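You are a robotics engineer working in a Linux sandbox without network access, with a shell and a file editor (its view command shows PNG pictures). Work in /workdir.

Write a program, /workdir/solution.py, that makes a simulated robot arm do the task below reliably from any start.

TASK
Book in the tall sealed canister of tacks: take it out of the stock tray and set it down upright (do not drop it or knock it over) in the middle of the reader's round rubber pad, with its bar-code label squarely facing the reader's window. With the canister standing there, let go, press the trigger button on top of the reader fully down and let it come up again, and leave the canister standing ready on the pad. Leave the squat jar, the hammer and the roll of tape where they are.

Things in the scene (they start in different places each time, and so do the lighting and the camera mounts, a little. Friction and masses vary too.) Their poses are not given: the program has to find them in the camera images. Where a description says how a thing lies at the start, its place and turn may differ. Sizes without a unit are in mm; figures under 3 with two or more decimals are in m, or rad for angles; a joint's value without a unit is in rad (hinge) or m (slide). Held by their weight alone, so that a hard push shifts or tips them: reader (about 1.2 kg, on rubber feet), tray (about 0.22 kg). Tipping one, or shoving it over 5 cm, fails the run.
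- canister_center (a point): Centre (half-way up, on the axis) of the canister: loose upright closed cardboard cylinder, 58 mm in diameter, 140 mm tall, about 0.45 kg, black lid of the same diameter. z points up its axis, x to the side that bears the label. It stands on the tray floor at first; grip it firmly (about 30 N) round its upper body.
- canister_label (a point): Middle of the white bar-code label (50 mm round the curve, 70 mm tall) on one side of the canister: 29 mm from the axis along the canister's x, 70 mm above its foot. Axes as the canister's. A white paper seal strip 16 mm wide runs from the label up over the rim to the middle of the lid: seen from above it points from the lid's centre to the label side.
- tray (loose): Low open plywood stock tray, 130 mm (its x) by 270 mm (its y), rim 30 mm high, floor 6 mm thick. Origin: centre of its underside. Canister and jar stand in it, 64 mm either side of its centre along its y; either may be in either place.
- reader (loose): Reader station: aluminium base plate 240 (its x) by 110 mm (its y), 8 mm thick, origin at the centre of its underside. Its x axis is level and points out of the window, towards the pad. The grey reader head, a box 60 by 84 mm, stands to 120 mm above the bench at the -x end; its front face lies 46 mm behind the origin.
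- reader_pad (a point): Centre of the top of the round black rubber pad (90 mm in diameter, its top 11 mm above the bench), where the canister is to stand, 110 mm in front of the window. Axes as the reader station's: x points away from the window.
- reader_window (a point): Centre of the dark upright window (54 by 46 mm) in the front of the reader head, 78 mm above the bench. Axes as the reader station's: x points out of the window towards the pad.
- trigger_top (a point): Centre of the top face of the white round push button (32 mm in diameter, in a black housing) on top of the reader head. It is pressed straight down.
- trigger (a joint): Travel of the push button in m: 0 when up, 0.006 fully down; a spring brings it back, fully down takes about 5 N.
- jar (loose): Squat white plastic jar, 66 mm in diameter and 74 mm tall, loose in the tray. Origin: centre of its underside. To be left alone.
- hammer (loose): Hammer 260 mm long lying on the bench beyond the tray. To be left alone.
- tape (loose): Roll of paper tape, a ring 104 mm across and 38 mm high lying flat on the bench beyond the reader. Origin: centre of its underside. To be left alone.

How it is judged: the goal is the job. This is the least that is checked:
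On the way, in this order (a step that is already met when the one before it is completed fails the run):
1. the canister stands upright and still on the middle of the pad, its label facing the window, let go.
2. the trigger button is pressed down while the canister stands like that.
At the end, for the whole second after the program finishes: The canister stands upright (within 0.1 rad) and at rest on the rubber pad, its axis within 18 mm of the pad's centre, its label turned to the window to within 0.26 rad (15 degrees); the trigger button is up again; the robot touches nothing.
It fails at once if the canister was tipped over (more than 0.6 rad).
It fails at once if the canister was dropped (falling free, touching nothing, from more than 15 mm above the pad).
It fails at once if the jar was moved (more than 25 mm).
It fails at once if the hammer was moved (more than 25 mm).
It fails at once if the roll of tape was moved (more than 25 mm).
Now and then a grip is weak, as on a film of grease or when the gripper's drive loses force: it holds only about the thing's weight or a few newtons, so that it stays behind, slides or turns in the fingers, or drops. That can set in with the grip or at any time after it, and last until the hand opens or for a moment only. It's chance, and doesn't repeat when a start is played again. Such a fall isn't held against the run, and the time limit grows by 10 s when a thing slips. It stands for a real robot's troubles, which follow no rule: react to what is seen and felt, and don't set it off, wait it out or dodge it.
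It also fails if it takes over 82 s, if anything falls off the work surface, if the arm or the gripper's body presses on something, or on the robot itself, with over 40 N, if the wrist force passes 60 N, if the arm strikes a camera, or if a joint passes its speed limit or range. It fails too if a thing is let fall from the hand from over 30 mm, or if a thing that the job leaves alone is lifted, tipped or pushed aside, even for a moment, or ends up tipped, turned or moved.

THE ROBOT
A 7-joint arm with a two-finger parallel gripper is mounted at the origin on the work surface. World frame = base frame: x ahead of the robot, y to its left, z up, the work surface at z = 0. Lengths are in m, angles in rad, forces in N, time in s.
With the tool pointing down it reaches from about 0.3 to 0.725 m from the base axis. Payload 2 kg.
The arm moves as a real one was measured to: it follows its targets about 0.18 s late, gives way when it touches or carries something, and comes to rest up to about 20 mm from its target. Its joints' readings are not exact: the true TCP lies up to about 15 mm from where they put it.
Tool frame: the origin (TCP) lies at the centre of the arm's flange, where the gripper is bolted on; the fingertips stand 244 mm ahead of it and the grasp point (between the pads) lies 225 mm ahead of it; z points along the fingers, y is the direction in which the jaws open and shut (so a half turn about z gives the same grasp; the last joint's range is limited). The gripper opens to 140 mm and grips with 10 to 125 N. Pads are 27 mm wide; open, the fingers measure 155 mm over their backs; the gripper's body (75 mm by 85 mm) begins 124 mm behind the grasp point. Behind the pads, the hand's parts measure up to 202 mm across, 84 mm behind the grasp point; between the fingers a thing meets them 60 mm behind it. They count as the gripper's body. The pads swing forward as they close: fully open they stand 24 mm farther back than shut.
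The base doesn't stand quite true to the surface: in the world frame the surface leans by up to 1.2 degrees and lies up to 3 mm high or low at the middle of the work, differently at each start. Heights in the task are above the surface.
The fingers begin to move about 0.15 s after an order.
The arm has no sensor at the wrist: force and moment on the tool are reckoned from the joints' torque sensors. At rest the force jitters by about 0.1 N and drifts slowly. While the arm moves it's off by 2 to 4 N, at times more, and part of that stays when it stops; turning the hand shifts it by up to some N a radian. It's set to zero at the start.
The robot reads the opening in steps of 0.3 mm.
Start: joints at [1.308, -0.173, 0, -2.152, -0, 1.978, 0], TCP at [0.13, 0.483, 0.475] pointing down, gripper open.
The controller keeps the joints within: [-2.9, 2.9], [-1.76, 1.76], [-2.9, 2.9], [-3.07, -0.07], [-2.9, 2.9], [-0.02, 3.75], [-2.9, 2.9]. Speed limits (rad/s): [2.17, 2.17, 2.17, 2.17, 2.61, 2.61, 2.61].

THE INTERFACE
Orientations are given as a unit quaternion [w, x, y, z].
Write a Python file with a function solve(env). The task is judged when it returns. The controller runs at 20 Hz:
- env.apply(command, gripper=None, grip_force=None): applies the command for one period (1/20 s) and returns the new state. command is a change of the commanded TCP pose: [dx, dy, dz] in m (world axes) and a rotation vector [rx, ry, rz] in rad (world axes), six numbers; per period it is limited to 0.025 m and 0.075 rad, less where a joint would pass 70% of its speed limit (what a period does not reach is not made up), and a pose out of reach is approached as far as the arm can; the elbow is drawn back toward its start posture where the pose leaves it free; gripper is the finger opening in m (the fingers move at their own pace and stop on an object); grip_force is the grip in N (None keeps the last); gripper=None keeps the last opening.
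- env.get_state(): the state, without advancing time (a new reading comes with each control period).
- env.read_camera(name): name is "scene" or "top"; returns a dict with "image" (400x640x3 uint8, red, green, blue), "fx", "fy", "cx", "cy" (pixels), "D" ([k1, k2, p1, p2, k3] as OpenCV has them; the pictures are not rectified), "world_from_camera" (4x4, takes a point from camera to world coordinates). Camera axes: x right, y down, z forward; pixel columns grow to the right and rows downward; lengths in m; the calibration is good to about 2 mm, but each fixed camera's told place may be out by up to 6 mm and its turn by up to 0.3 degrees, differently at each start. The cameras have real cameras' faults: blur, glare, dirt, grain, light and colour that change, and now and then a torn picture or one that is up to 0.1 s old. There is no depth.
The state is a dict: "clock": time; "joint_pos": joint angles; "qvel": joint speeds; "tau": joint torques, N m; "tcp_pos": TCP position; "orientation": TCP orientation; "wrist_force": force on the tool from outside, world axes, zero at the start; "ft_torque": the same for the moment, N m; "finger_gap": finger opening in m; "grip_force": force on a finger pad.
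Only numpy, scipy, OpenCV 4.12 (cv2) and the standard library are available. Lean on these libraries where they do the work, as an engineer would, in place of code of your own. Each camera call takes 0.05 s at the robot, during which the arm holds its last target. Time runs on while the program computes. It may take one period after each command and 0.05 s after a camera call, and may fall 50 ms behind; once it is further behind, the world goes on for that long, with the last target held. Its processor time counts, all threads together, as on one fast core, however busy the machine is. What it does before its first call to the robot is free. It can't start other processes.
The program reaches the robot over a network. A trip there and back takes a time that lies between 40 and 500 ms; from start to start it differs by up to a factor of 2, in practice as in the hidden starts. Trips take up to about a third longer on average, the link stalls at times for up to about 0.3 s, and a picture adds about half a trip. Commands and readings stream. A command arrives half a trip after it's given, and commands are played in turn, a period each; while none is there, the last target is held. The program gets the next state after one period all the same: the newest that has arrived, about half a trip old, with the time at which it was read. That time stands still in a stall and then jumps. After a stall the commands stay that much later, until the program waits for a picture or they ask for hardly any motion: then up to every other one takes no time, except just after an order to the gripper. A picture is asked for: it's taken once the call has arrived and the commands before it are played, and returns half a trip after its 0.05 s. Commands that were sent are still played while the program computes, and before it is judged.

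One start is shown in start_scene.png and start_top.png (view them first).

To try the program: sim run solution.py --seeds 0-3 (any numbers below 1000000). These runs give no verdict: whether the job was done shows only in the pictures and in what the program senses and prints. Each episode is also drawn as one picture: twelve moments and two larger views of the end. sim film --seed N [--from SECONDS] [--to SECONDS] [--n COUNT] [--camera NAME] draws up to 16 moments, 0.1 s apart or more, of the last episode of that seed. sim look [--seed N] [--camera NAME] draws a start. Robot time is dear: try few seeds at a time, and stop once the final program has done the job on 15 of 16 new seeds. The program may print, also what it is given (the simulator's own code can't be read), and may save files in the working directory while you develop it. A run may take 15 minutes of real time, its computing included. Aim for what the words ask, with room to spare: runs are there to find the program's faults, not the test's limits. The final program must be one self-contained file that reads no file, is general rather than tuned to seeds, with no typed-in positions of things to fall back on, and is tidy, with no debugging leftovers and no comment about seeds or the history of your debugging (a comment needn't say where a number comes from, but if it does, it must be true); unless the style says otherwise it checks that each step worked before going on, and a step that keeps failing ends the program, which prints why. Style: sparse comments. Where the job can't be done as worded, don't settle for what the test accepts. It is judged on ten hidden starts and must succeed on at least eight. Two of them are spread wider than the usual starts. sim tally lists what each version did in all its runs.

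View /workdir/start_scene.png

View /workdir/start_top.png

```bash
cd /workdir; ls -la; sim --help; sim run --help; sim look --help; sim film --help; nproc; python3 -c "import cv2,scipy;print(cv2.__version__,scipy.__version__)"
```

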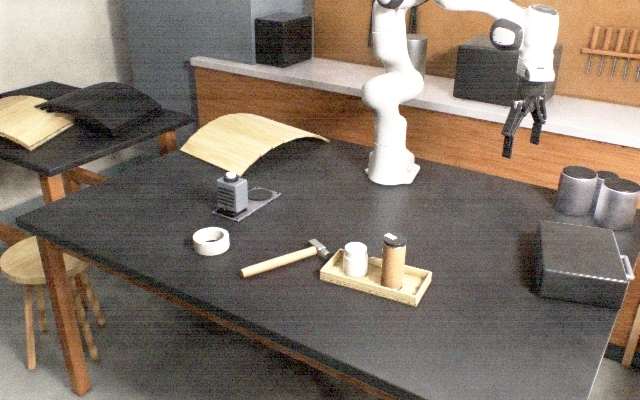

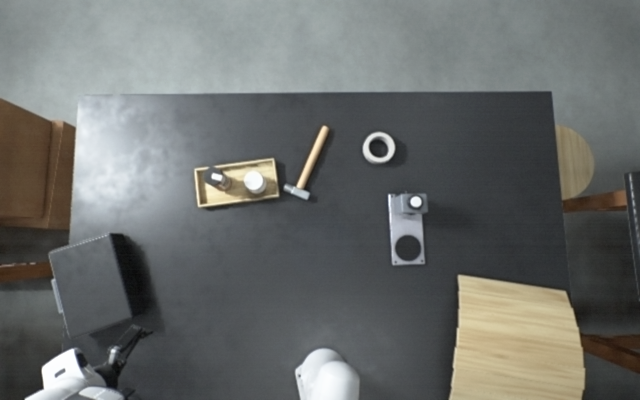

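```text
total 780
drwxr-xr-x  3 agent agent   4096 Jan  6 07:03 .
drwxr-xr-x 23 root  root    4096 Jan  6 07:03 ..
drwxr-xr-x  2 agent agent   4096 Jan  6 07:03 pics
-rw-r--r--  1 agent agent 516614 Jan  1  1970 start_scene.png
-rw-r--r--  1 agent agent 264436 Jan  1  1970 start_top.png
usage: sim [-h] {run,look,film,tally} ...

positional arguments:
  {run,look,film,tally}

options:
  -h, --help            show this help message and exit
usage: sim run [-h] [--seeds SEEDS] [--film] program

positional arguments:
  program

options:
  -h, --help     show this help message and exit
  --seeds SEEDS
  --film
usage: sim look [-h] [--seed SEED] [--camera CAMERA]

options:
  -h, --help       show this help message and exit
  --seed SEED
  --camera CAMERA
usage: sim film [-h] [--seed SEED] [--from START] [--to STOP] [--n N]
                [--camera CAMERA]

options:
  -h, --help       show this help message and exit
  --seed SEED
  --from START
  --to STOP
  --n N
  --camera CAMERA
4
4.12.0 1.16.1
```

```bash
cd /workdir; mkdir -p data; cat > cap.py <<'E'
import numpy as np, pickle, time, os
def solve(env):
    out={'scene':[], 'top':[]}
    s=env.get_state(); print(s)
    for i in range(6):
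        for c in out:
            out[c].append(env.read_camera(c))
        print(env.get_state()['clock'])
    for c in out: print({k:v for k,v in out[c][0].items() if k!='image'})
    n=len(os.listdir('data'))
    pickle.dump(out,open('data/cap%d.pkl'%n,'wb'))
E
time sim run cap.py --seeds 0-1; ls data pics
```

```text
seed 0: ran (5.82 s)
  peaks (forces smoothed over 0.04 s; joint_speed as a share of its limit): {'wrist_N': 0.05, 'joint_speed': 0.0}
  printed:
    {'clock': 0.0, 'joint_pos': array([ 1.30799862e+00, -1.68168432e-01,  2.83591674e-06, -2.15214111e+00,
            7.43529295e-08,  1.97838376e+00,  2.86042910e-06]), 'qvel': array([-0.00291199, -0.0012723 , -0.00272433, -0.00020094,  0.00127134,
            0.00403526,  0.00022762]), 'tau': array([-8.56856292e-02, -2.68179353e+01, -2.95187468e-01,  2.44135713e+01,
            6.48839502e-01,  2.69425512e+00,  1.80581723e-02]), 'tcp_pos': array([0.13006106, 0.48346902, 0.47226842]), 'orientation': array([ 0.00170022,  0.79365404,  0.60836293, -0.00221771]), 'wrist_force': array([0., 0., 0.]), 'ft_torque': array([-0.00159525, -0.00103186, -0.0023995 ]), 'grip_force': 0.0, 'finger_gap': 0.14005800000000002}
    0.6583
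    1.4167
    2.1917
    2.95
    3.6583
    4.4167
    {'fx': 604.8, 'fy': 604.8, 'cx': 310.6, 'cy': 207.8, 'D': array([0.0177, 0.    , 0.    , 0.    , 0.    ]), 'world_from_camera': array([[-0.56389553,  0.37436249, -0.73612129,  1.8470617 ],
           [ 0.82564813,  0.27507441, -0.49258425,  0.90192627],
           [ 0.01808306, -0.88554322, -0.46420492,  0.92611124],
           [ 0.        ,  0.        ,  0.        ,  1.        ]])}
    {'fx': 366.47777777777776, 'fy': 366.47777777777776, 'cx': 319.5, 'cy': 199.5, 'D': array([-0.05,  0.06,  0.  ,  0.  ,  0.  ]), 'world_from_camera': array([[-7.34180921e-03, -9.93921955e-01,  1.09841907e-01,
             4.32572291e-01],
           [-9.99931741e-01,  8.29549560e-03,  8.22789018e-03,
             5.39337662e-04],
           [-9.08907375e-03, -1.09774001e-01, -9.93915015e-01,
             1.24361019e+00],
           [ 0.00000000e+00,  0.00000000e+00,  0.00000000e+00,
             1.00000000e+00]])}
seed 1: ran (5.14 s, 0.05 s of it while the program computed)
  peaks (forces smoothed over 0.04 s; joint_speed as a share of its limit): {'wrist_N': 0.05, 'joint_speed': 0.0}
  printed:
    {'clock': 0.0, 'joint_pos': array([ 1.30800038e+00, -1.68163756e-01, -1.38181655e-07, -2.15213359e+00,
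            4.31595279e-07,  1.97839144e+00, -6.86701056e-07]), 'qvel': array([-0.00262257, -0.00022063,  0.002851  ,  0.00266221,  0.00200509,
            0.00180435,  0.00124554]), 'tau': array([-4.28683768e-01, -2.63414603e+01, -6.87231201e-01,  2.45058846e+01,
            6.48013853e-01,  2.73568909e+00,  1.93684099e-02]), 'tcp_pos': array([0.13006242, 0.48347163, 0.4722703 ]), 'orientation': array([ 0.00169668,  0.79365337,  0.60836383, -0.00221379]), 'wrist_force': array([0., 0., 0.]), 'ft_torque': array([ 0.00236785, -0.00541754,  0.00160283]), 'grip_force': 0.0, 'finger_gap': 0.14005800000000002}
    0.55
    1.1833
    1.8083
    2.4333
    3.05
    3.7
    {'fx': 604.8, 'fy': 604.8, 'cx': 310.6, 'cy': 207.8, 'D': array([0.0177, 0.    , 0.    , 0.    , 0.    ]), 'world_from_camera': array([[-0.55143717,  0.3565738 , -0.75416986,  1.86383189],
           [ 0.83406199,  0.25305531, -0.49020772,  0.89171682],
           [ 0.01605146, -0.89934317, -0.43694876,  0.85293811],
           [ 0.        ,  0.        ,  0.        ,  1.        ]])}
    {'fx': 366.47777777777776, 'fy': 366.47777777777776, 'cx': 319.5, 'cy': 199.5, 'D': array([-0.05,  0.06,  0.  ,  0.  ,  0.  ]), 'world_from_camera': array([[-2.00975849e-02, -9.94475964e-01,  1.03022537e-01,
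             4.35563224e-01],
           [-9.99796637e-01,  2.01621590e-02, -4.14620407e-04,
             2.63414285e-02],
           [-1.66482674e-03, -1.03009919e-01, -9.94678936e-01,
             1.26406218e+00],
           [ 0.00000000e+00,  0.00000000e+00,  0.00000000e+00,
             1.00000000e+00]])}
2 run
data:
cap0.pkl
cap1.pkl

pics:

real	0m14.695s
user	0m0.031s
sys	0m0.004s
```

```bash
cd /workdir; for s in 2 3 4 5 6 7; do sim look --seed $s; done; ls pics; cat > v.py <<'E'
import pickle,cv2,numpy as np
for n in (0,1):
    d=pickle.load(open(f'data/cap{n}.pkl','rb'))
    ims=[]
    for c in ('scene','top'):
        m=np.median([f['image'] for f in d[c]],0).astype(np.uint8)
        ims.append(cv2.resize(m,None,fx=2,fy=2,interpolation=cv2.INTER_CUBIC))
    cv2.imwrite(f'pics/m{n}.png',np.vstack(ims)[...,::-1])
E
python3 v.py
```

View /workdir/pics/m0.png

View /workdir/pics/m1.png

```text
picture: /workdir/pics/look_1.png
picture: /workdir/pics/look_2.png
picture: /workdir/pics/look_3.png
picture: /workdir/pics/look_4.png
picture: /workdir/pics/look_5.png
picture: /workdir/pics/look_6.png
look_1.png
look_2.png
look_3.png
look_4.png
look_5.png
look_6.png
```

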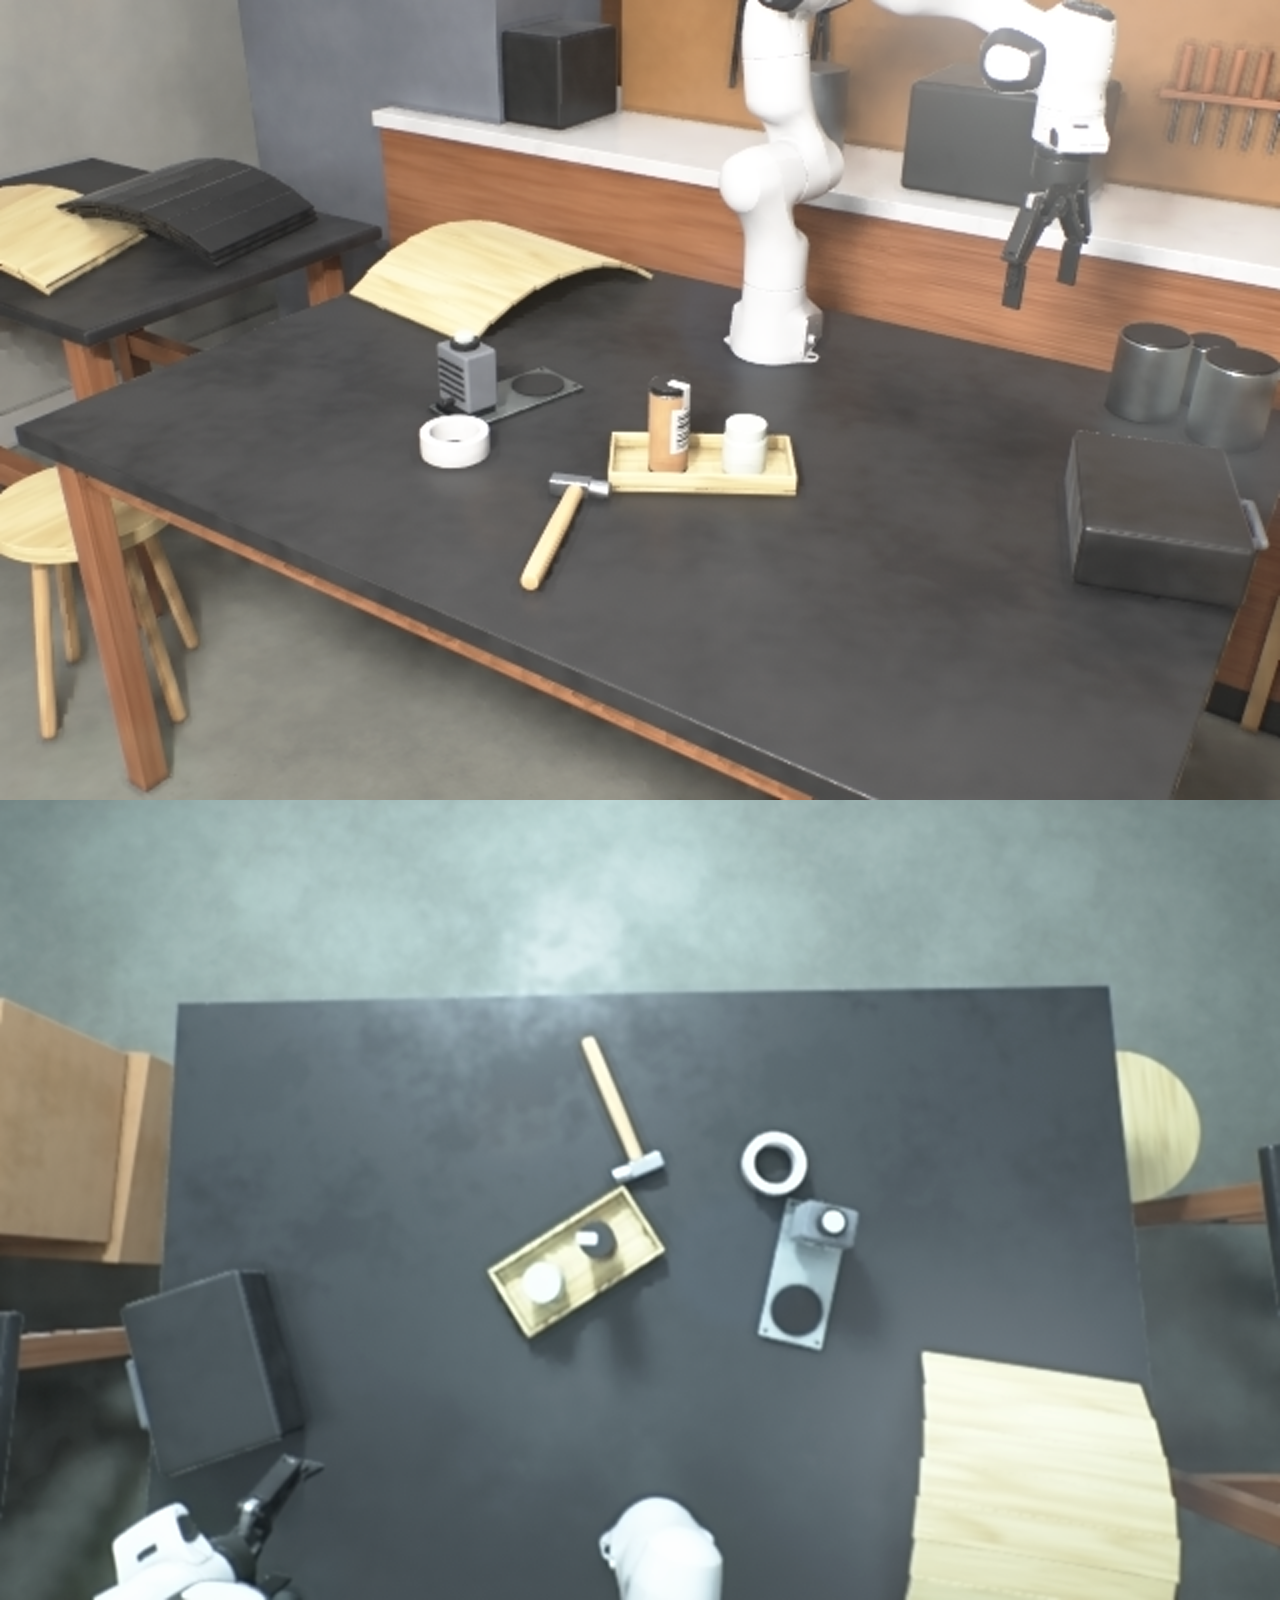

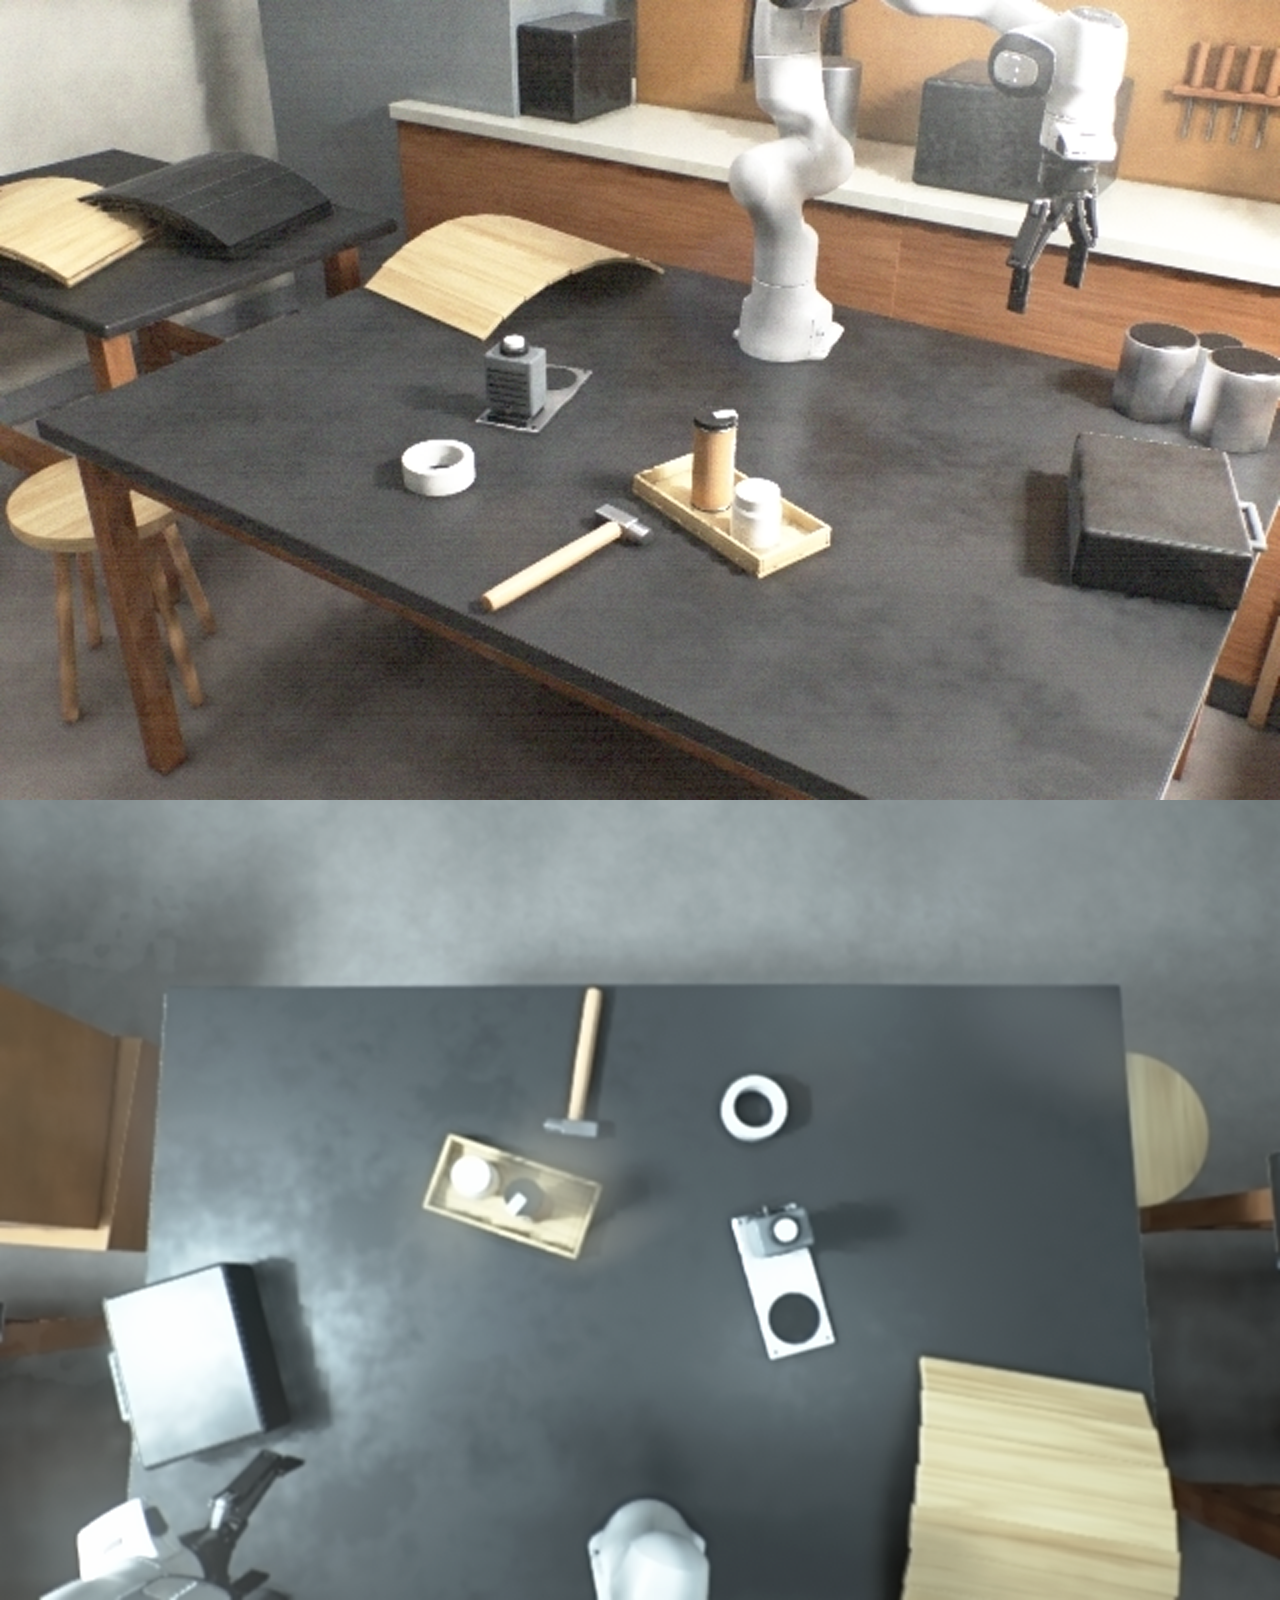

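```bash
cd /workdir; python3 -c "
import cv2,numpy as np
ims=[cv2.imread(f'pics/look_{i}.png') for i in range(1,7)]
print(ims[0].shape)
cv2.imwrite('pics/looks.png',np.vstack([np.hstack(ims[i:i+2]) for i in (0,2,4)]) if ims[0].shape[1]<700 else np.vstack(ims))
"
```

View /workdir/pics/looks.png

```text
(400, 640, 3)
```

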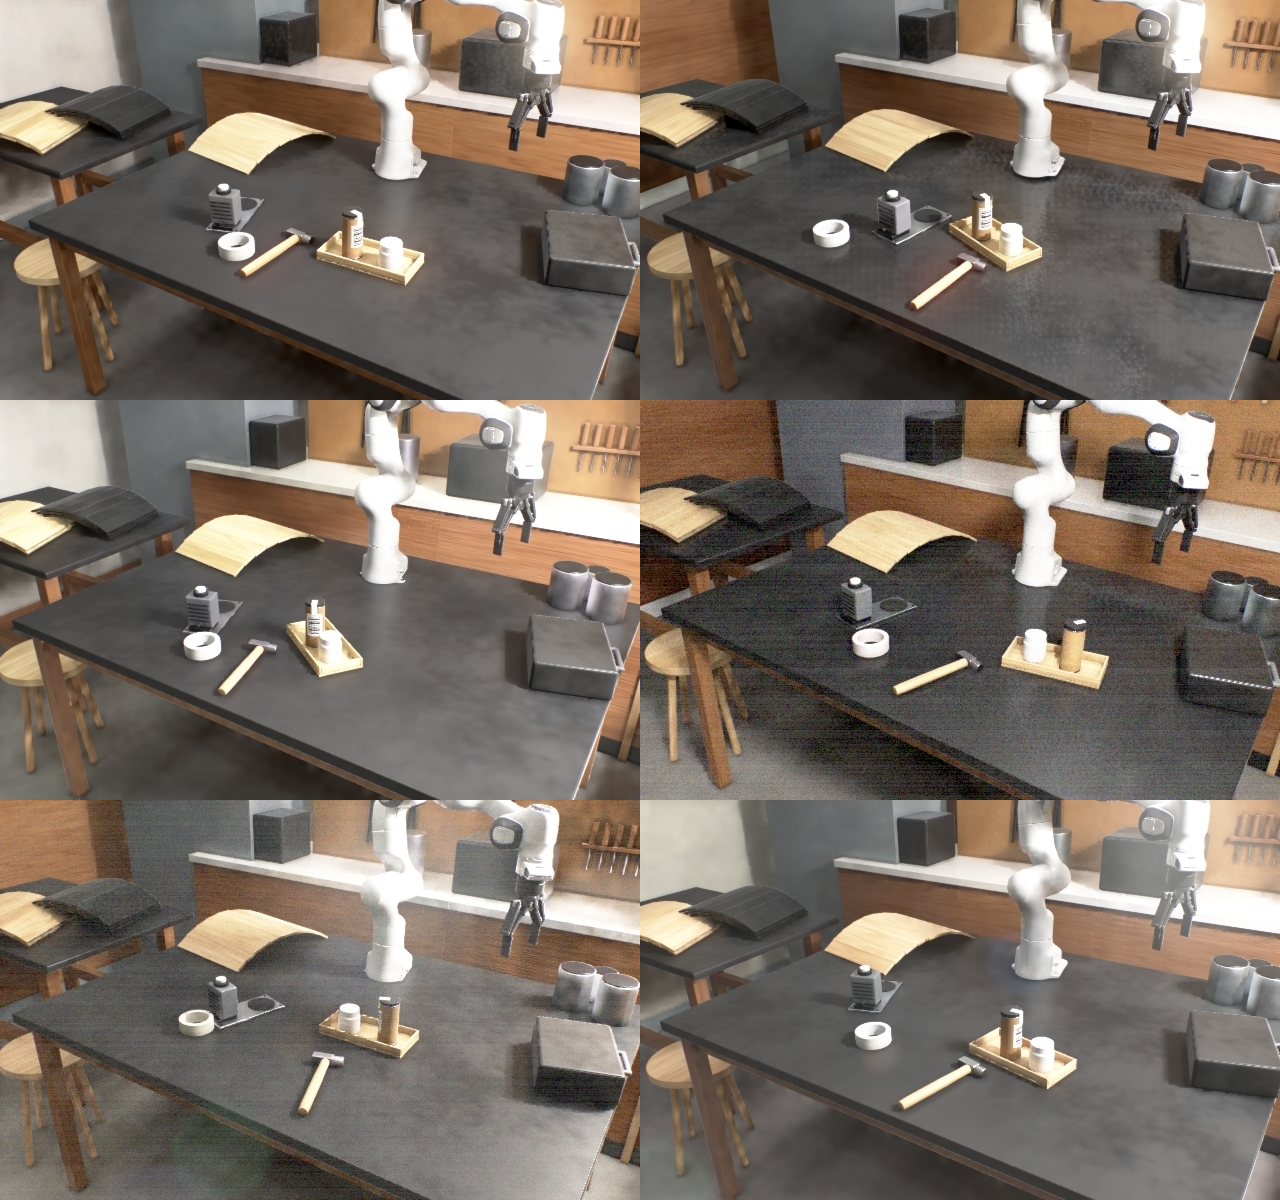

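```bash
cd /workdir; for s in 2 3 4 5 6 7 8 9 10 11 12 13; do sim look --seed $s --camera top; done >/dev/null; ls pics; python3 -c "
import cv2,numpy as np,pickle
ims=[cv2.resize(cv2.imread(f'pics/look_{i}.png')[90:320,160:480],None,fx=1.5,fy=1.5,interpolation=cv2.INTER_CUBIC) for i in range(7,19)]
cv2.imwrite('pics/looks.png',np.vstack([np.hstack(ims[i:i+3]) for i in (0,3,6,9)]))
rows=[]
for n,bs in ((0,[('top',270,195),('top',378,195),('scene',300,175),('scene',212,150)]),(1,[('top',220,160),('top',355,195),('scene',325,195),('scene',225,150)])):
    d=pickle.load(open(f'data/cap{n}.pkl','rb'))
    rows.append(np.hstack([cv2.resize(np.mean([f['image'] for f in d[c]],0).astype(np.uint8)[y:y+85,x:x+65],None,fx=7,fy=7,interpolation=cv2.INTER_CUBIC) for c,x,y in bs]))
cv2.imwrite('pics/z.png',np.vstack(rows)[...,::-1])
"
```

View /workdir/pics/looks.png

View /workdir/pics/z.png

```text
look_1.png
look_10.png
look_11.png
look_12.png
look_13.png
look_14.png
look_15.png
look_16.png
look_17.png
look_18.png
look_2.png
look_3.png
look_4.png
look_5.png
look_6.png
look_7.png
look_8.png
look_9.png
looks.png
m0.png
m1.png
```

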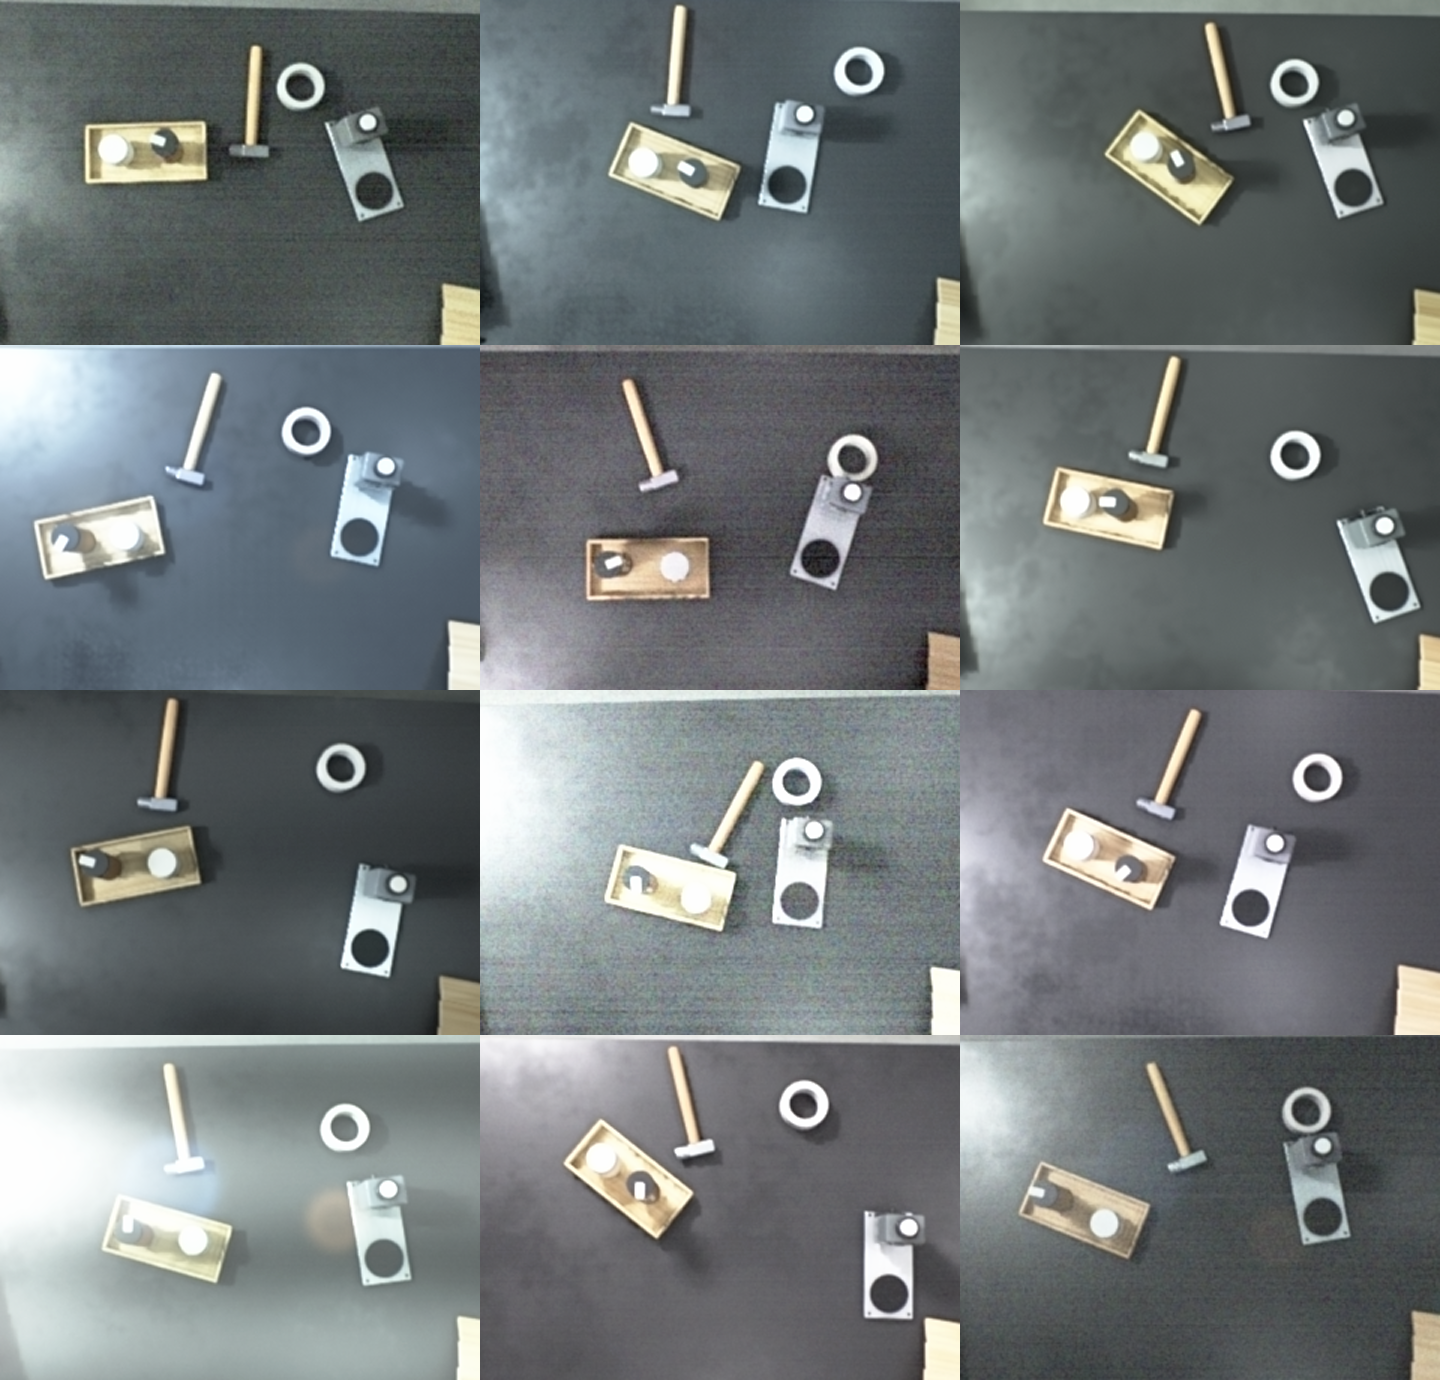

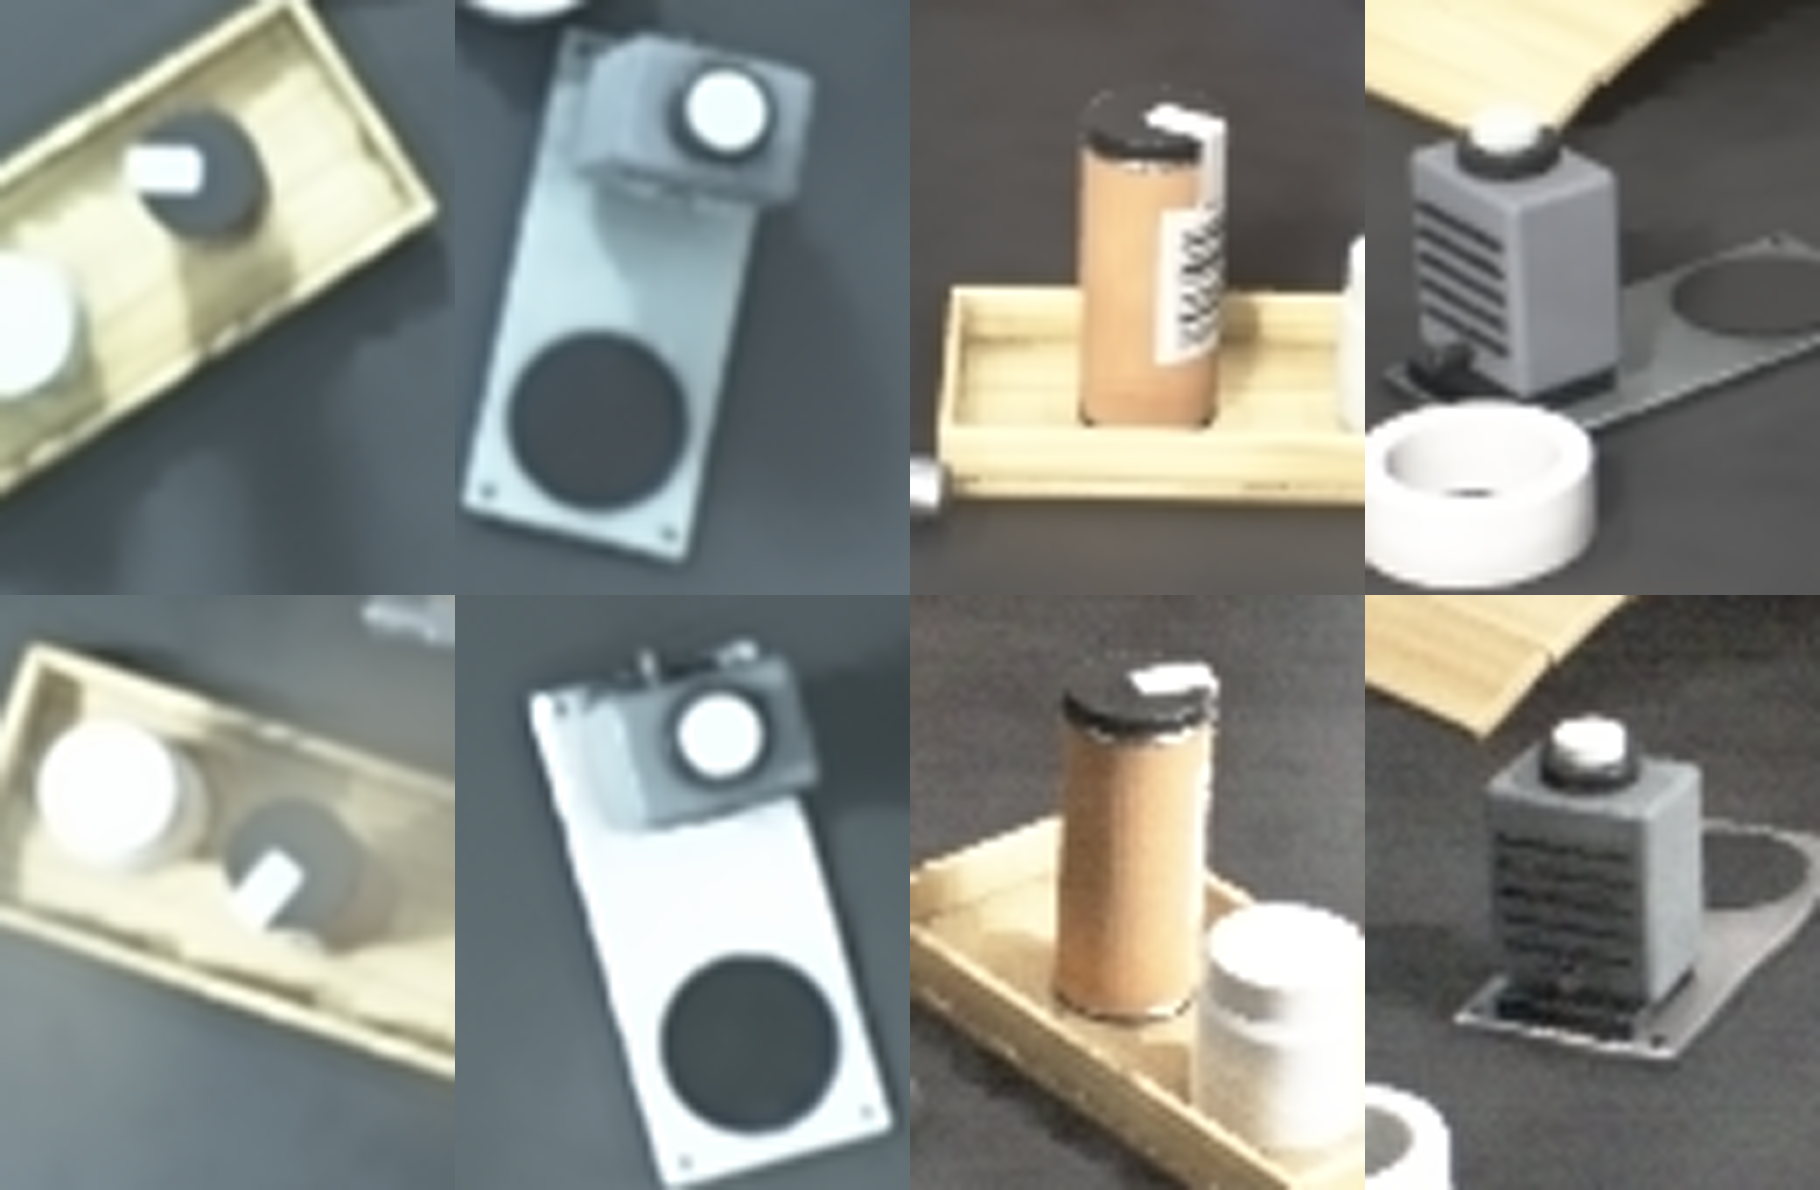

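```bash
cd /workdir; cat > ex1.py <<'E'
import numpy as np, pickle
from scipy.spatial.transform import Rotation as Rot
def solve(env):
    log=[];pics=[]
    s=env.get_state()
    def R(s): q=s['orientation']; return Rot.from_quat([*q[1:],q[0]])
    st=dict(p=s['tcp_pos'].copy(),yaw=1.308)
    def step(d,dy=0,g=None):
        s=env.apply([*d,0,0,dy],gripper=g); st['p']=st['p']+d; st['yaw']+=dy
        log.append((st['p'].copy(),st['yaw'],s)); return s
    def move(p,yaw,v=.25,g=None,wait=16):
        d=np.array(p)-st['p']; dy=yaw-st['yaw']
        n=int(max(np.linalg.norm(d)/v,abs(dy)/.9,.3)*20*1.5)
        u=np.linspace(0,1,n+1);u=np.diff(3*u*u-2*u**3)
        for k in u: step(d*k,dy*k,g)
        for k in range(wait): s=step(np.zeros(3))
        print(np.round(s['clock'],2),np.round((s['tcp_pos']-st['p'])*1e3,1),np.round(R(s).as_matrix()[:,2],3),np.round(s['wrist_force'],1),s['finger_gap'])
    def snap(tag):
        pics.append((tag,env.read_camera('scene'),env.read_camera('top'),env.get_state()))
    snap('bg');snap('bg')
    c=np.array([.50,.08])
    move([*c,.44],.55);snap('open')
    move([*c,.44],.55,g=0);snap('shut')
    move([*c,.44],.55+1.57,g=.14);snap('open')
    move([*c,.44],.55+1.57,g=.07);snap('half')
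    move([.36,.0,.30],.55+1.57,g=.14);snap('open')
    move([.36,.0,.30],.55,g=.14);snap('open')
    move([.36,.0,.30],.55,g=0);snap('shut')
    for k in range(5): move(st['p']+[.002,0,0],.55,wait=8)
    for k in range(80):
        s=step(np.array([0,0,-.001]))
        if s['wrist_force'][2]>14: break
    move(st['p'],.55);snap('touch')
    move([.36,.0,.30],.55)
    pickle.dump((log,pics),open('data/ex1.pkl','wb'))
E
python3 -c "
import pickle,numpy as np
d=pickle.load(open('data/cap0.pkl','rb'))['top'][0]
for u,v,z in ((298,220,.146),(398,254,.011),(416.5,211,.135)):
    T=d['world_from_camera'];r=T[:3,:3]@[(u-d['cx'])/d['fx'],(v-d['cy'])/d['fy'],1];print(T[:3,3]+r*(z-T[2,3])/r[2])
"; sim run ex1.py --seeds 0
```

```text
[0.48985187 0.0926956  0.146     ]
[ 0.37457679 -0.23605688  0.011     ]
[ 0.51076597 -0.2726866   0.135     ]
seed 0: ran (36.83 s)
  peaks (forces smoothed over 0.04 s; joint_speed as a share of its limit): {'wrist_N': 30.38, 'joint_speed': 0.34}
  printed:
    5.46 [-6.8  0.2 -2.1] [-0.006 -0.013 -1.   ] [ 1.8 -1.8 -0.5] 0.14005800000000002
    7.47 [-6.9  0.  -2. ] [-0.006 -0.015 -1.   ] [ 2.1 -0.9 -1.4] 0.0
    11.66 [-6.8  0.1 -2.6] [-0.007 -0.015 -1.   ] [-4.9 -0.1 -1.3] 0.14005800000000002
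    13.77 [-6.8  0.1 -2.6] [-0.008 -0.016 -1.   ] [-4.5 -0.4 -1. ] 0.07002900000000001
    16.57 [ 4.   3.  -4.1] [-0.029  0.005 -1.   ] [-3.1  0.2 -0.9] 0.14005800000000002
    20.76 [ 4.2 -0.6 -3.5] [-0.025  0.001 -1.   ] [ 3.4 -1.7 -0.8] 0.14005800000000002
    22.79 [ 4.2 -1.9 -3.3] [-0.025  0.006 -1.   ] [ 2.9 -0.5 -1.1] 0.0
    24.59 [ 2.4 -1.6 -2.9] [-0.023  0.012 -1.   ] [ 2.2 -1.5  0.3] 0.0
    25.43 [ 0.6 -1.6 -2.6] [-0.021  0.013 -1.   ] [ 1.9 -1.1 -0.1] 0.0
    26.29 [-1.1 -1.6 -2.3] [-0.018  0.012 -1.   ] [ 1.5 -1.9 -0.7] 0.0
    27.14 [-2.9 -1.6 -2. ] [-0.016  0.012 -1.   ] [ 1.7 -2.1 -1.1] 0.0
    27.99 [-4.7 -1.6 -1.8] [-0.014  0.011 -1.   ] [ 1.1 -1.5 -0.8] 0.0
    33.23 [-0.7 -1.7 25.7] [-0.009  0.01  -1.   ] [-8.9 -1.2 28.7] -0.0
    35.28 [ 2.6 -1.5 -0.7] [ 0.002  0.01  -1.   ] [ 1.3 -1.7 -0.8] -0.0
seed 0 drawn, picture: /workdir/pics/film_3_0.png
1 run
```

```bash
cd /workdir; cat > v.py <<'E'
import pickle,cv2,numpy as np
from scipy.spatial.transform import Rotation as Rot
import matplotlib; matplotlib.use('Agg'); import matplotlib.pyplot as plt
log,pics=pickle.load(open('data/ex1.pkl','rb'))
def proj(f,P):
    T=np.linalg.inv(f['world_from_camera']);K=np.array([[f['fx'],0,f['cx']],[0,f['fy'],f['cy']],[0,0,1]])
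    return cv2.projectPoints(np.array(P,float).reshape(-1,3),cv2.Rodrigues(T[:3,:3])[0],T[:3,3],K,f['D'])[0][:,0]
rows=[[],[]]
for tag,a,b,s in pics[2:]:
    q=s['orientation'];R=Rot.from_quat([*q[1:],q[0]]).as_matrix()
    for r,f in zip(rows,(a,b)):
        g=s['tcp_pos']+R[:,2]*.16
        u,v=proj(f,g)[0].astype(int)
        im=cv2.resize(f['image'][v-55:v+55,u-55:u+55],None,fx=4,fy=4,interpolation=cv2.INTER_CUBIC)
        for p in proj(f,[s['tcp_pos']+R@[0,y*s['finger_gap']/2,z] for y in(-1,1) for z in (.22,)]+[s['tcp_pos']]):
            cv2.circle(im,tuple(((p-[u-55,v-55]+.5)*4).astype(int)),2,(255,0,0),-1)
        r.append(im)
cv2.imwrite('pics/z.png',np.vstack([np.hstack(r[i:i+4]) for i in (0,4) for r in rows])[...,::-1])
t=np.array([s['clock'] for _,_,s in log]);c=np.array([p for p,_,_ in log]);p=np.array([s['tcp_pos'] for _,_,s in log]);F=np.array([s['wrist_force'] for _,_,s in log])
fig,ax=plt.subplots(4,figsize=(16,12));ax[0].plot(t,(p-c)*1e3);ax[0].set_ylim(-30,30);ax[1].plot(t,F);ax[2].plot(t,[s['finger_gap'] for _,_,s in log]);ax[3].plot(t,p[:,2],t,c[:,2])
for a in ax:a.grid()
plt.savefig('pics/p.png')
E
python3 v.py
```

View /workdir/pics/z.png

```text
Traceback (most recent call last):
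  File "/workdir/v.py", line 3, in <module>
    import matplotlib; matplotlib.use('Agg'); import matplotlib.pyplot as plt
    ^^^^^^^^^^^^^^^^^
ModuleNotFoundError: No module named 'matplotlib'
```

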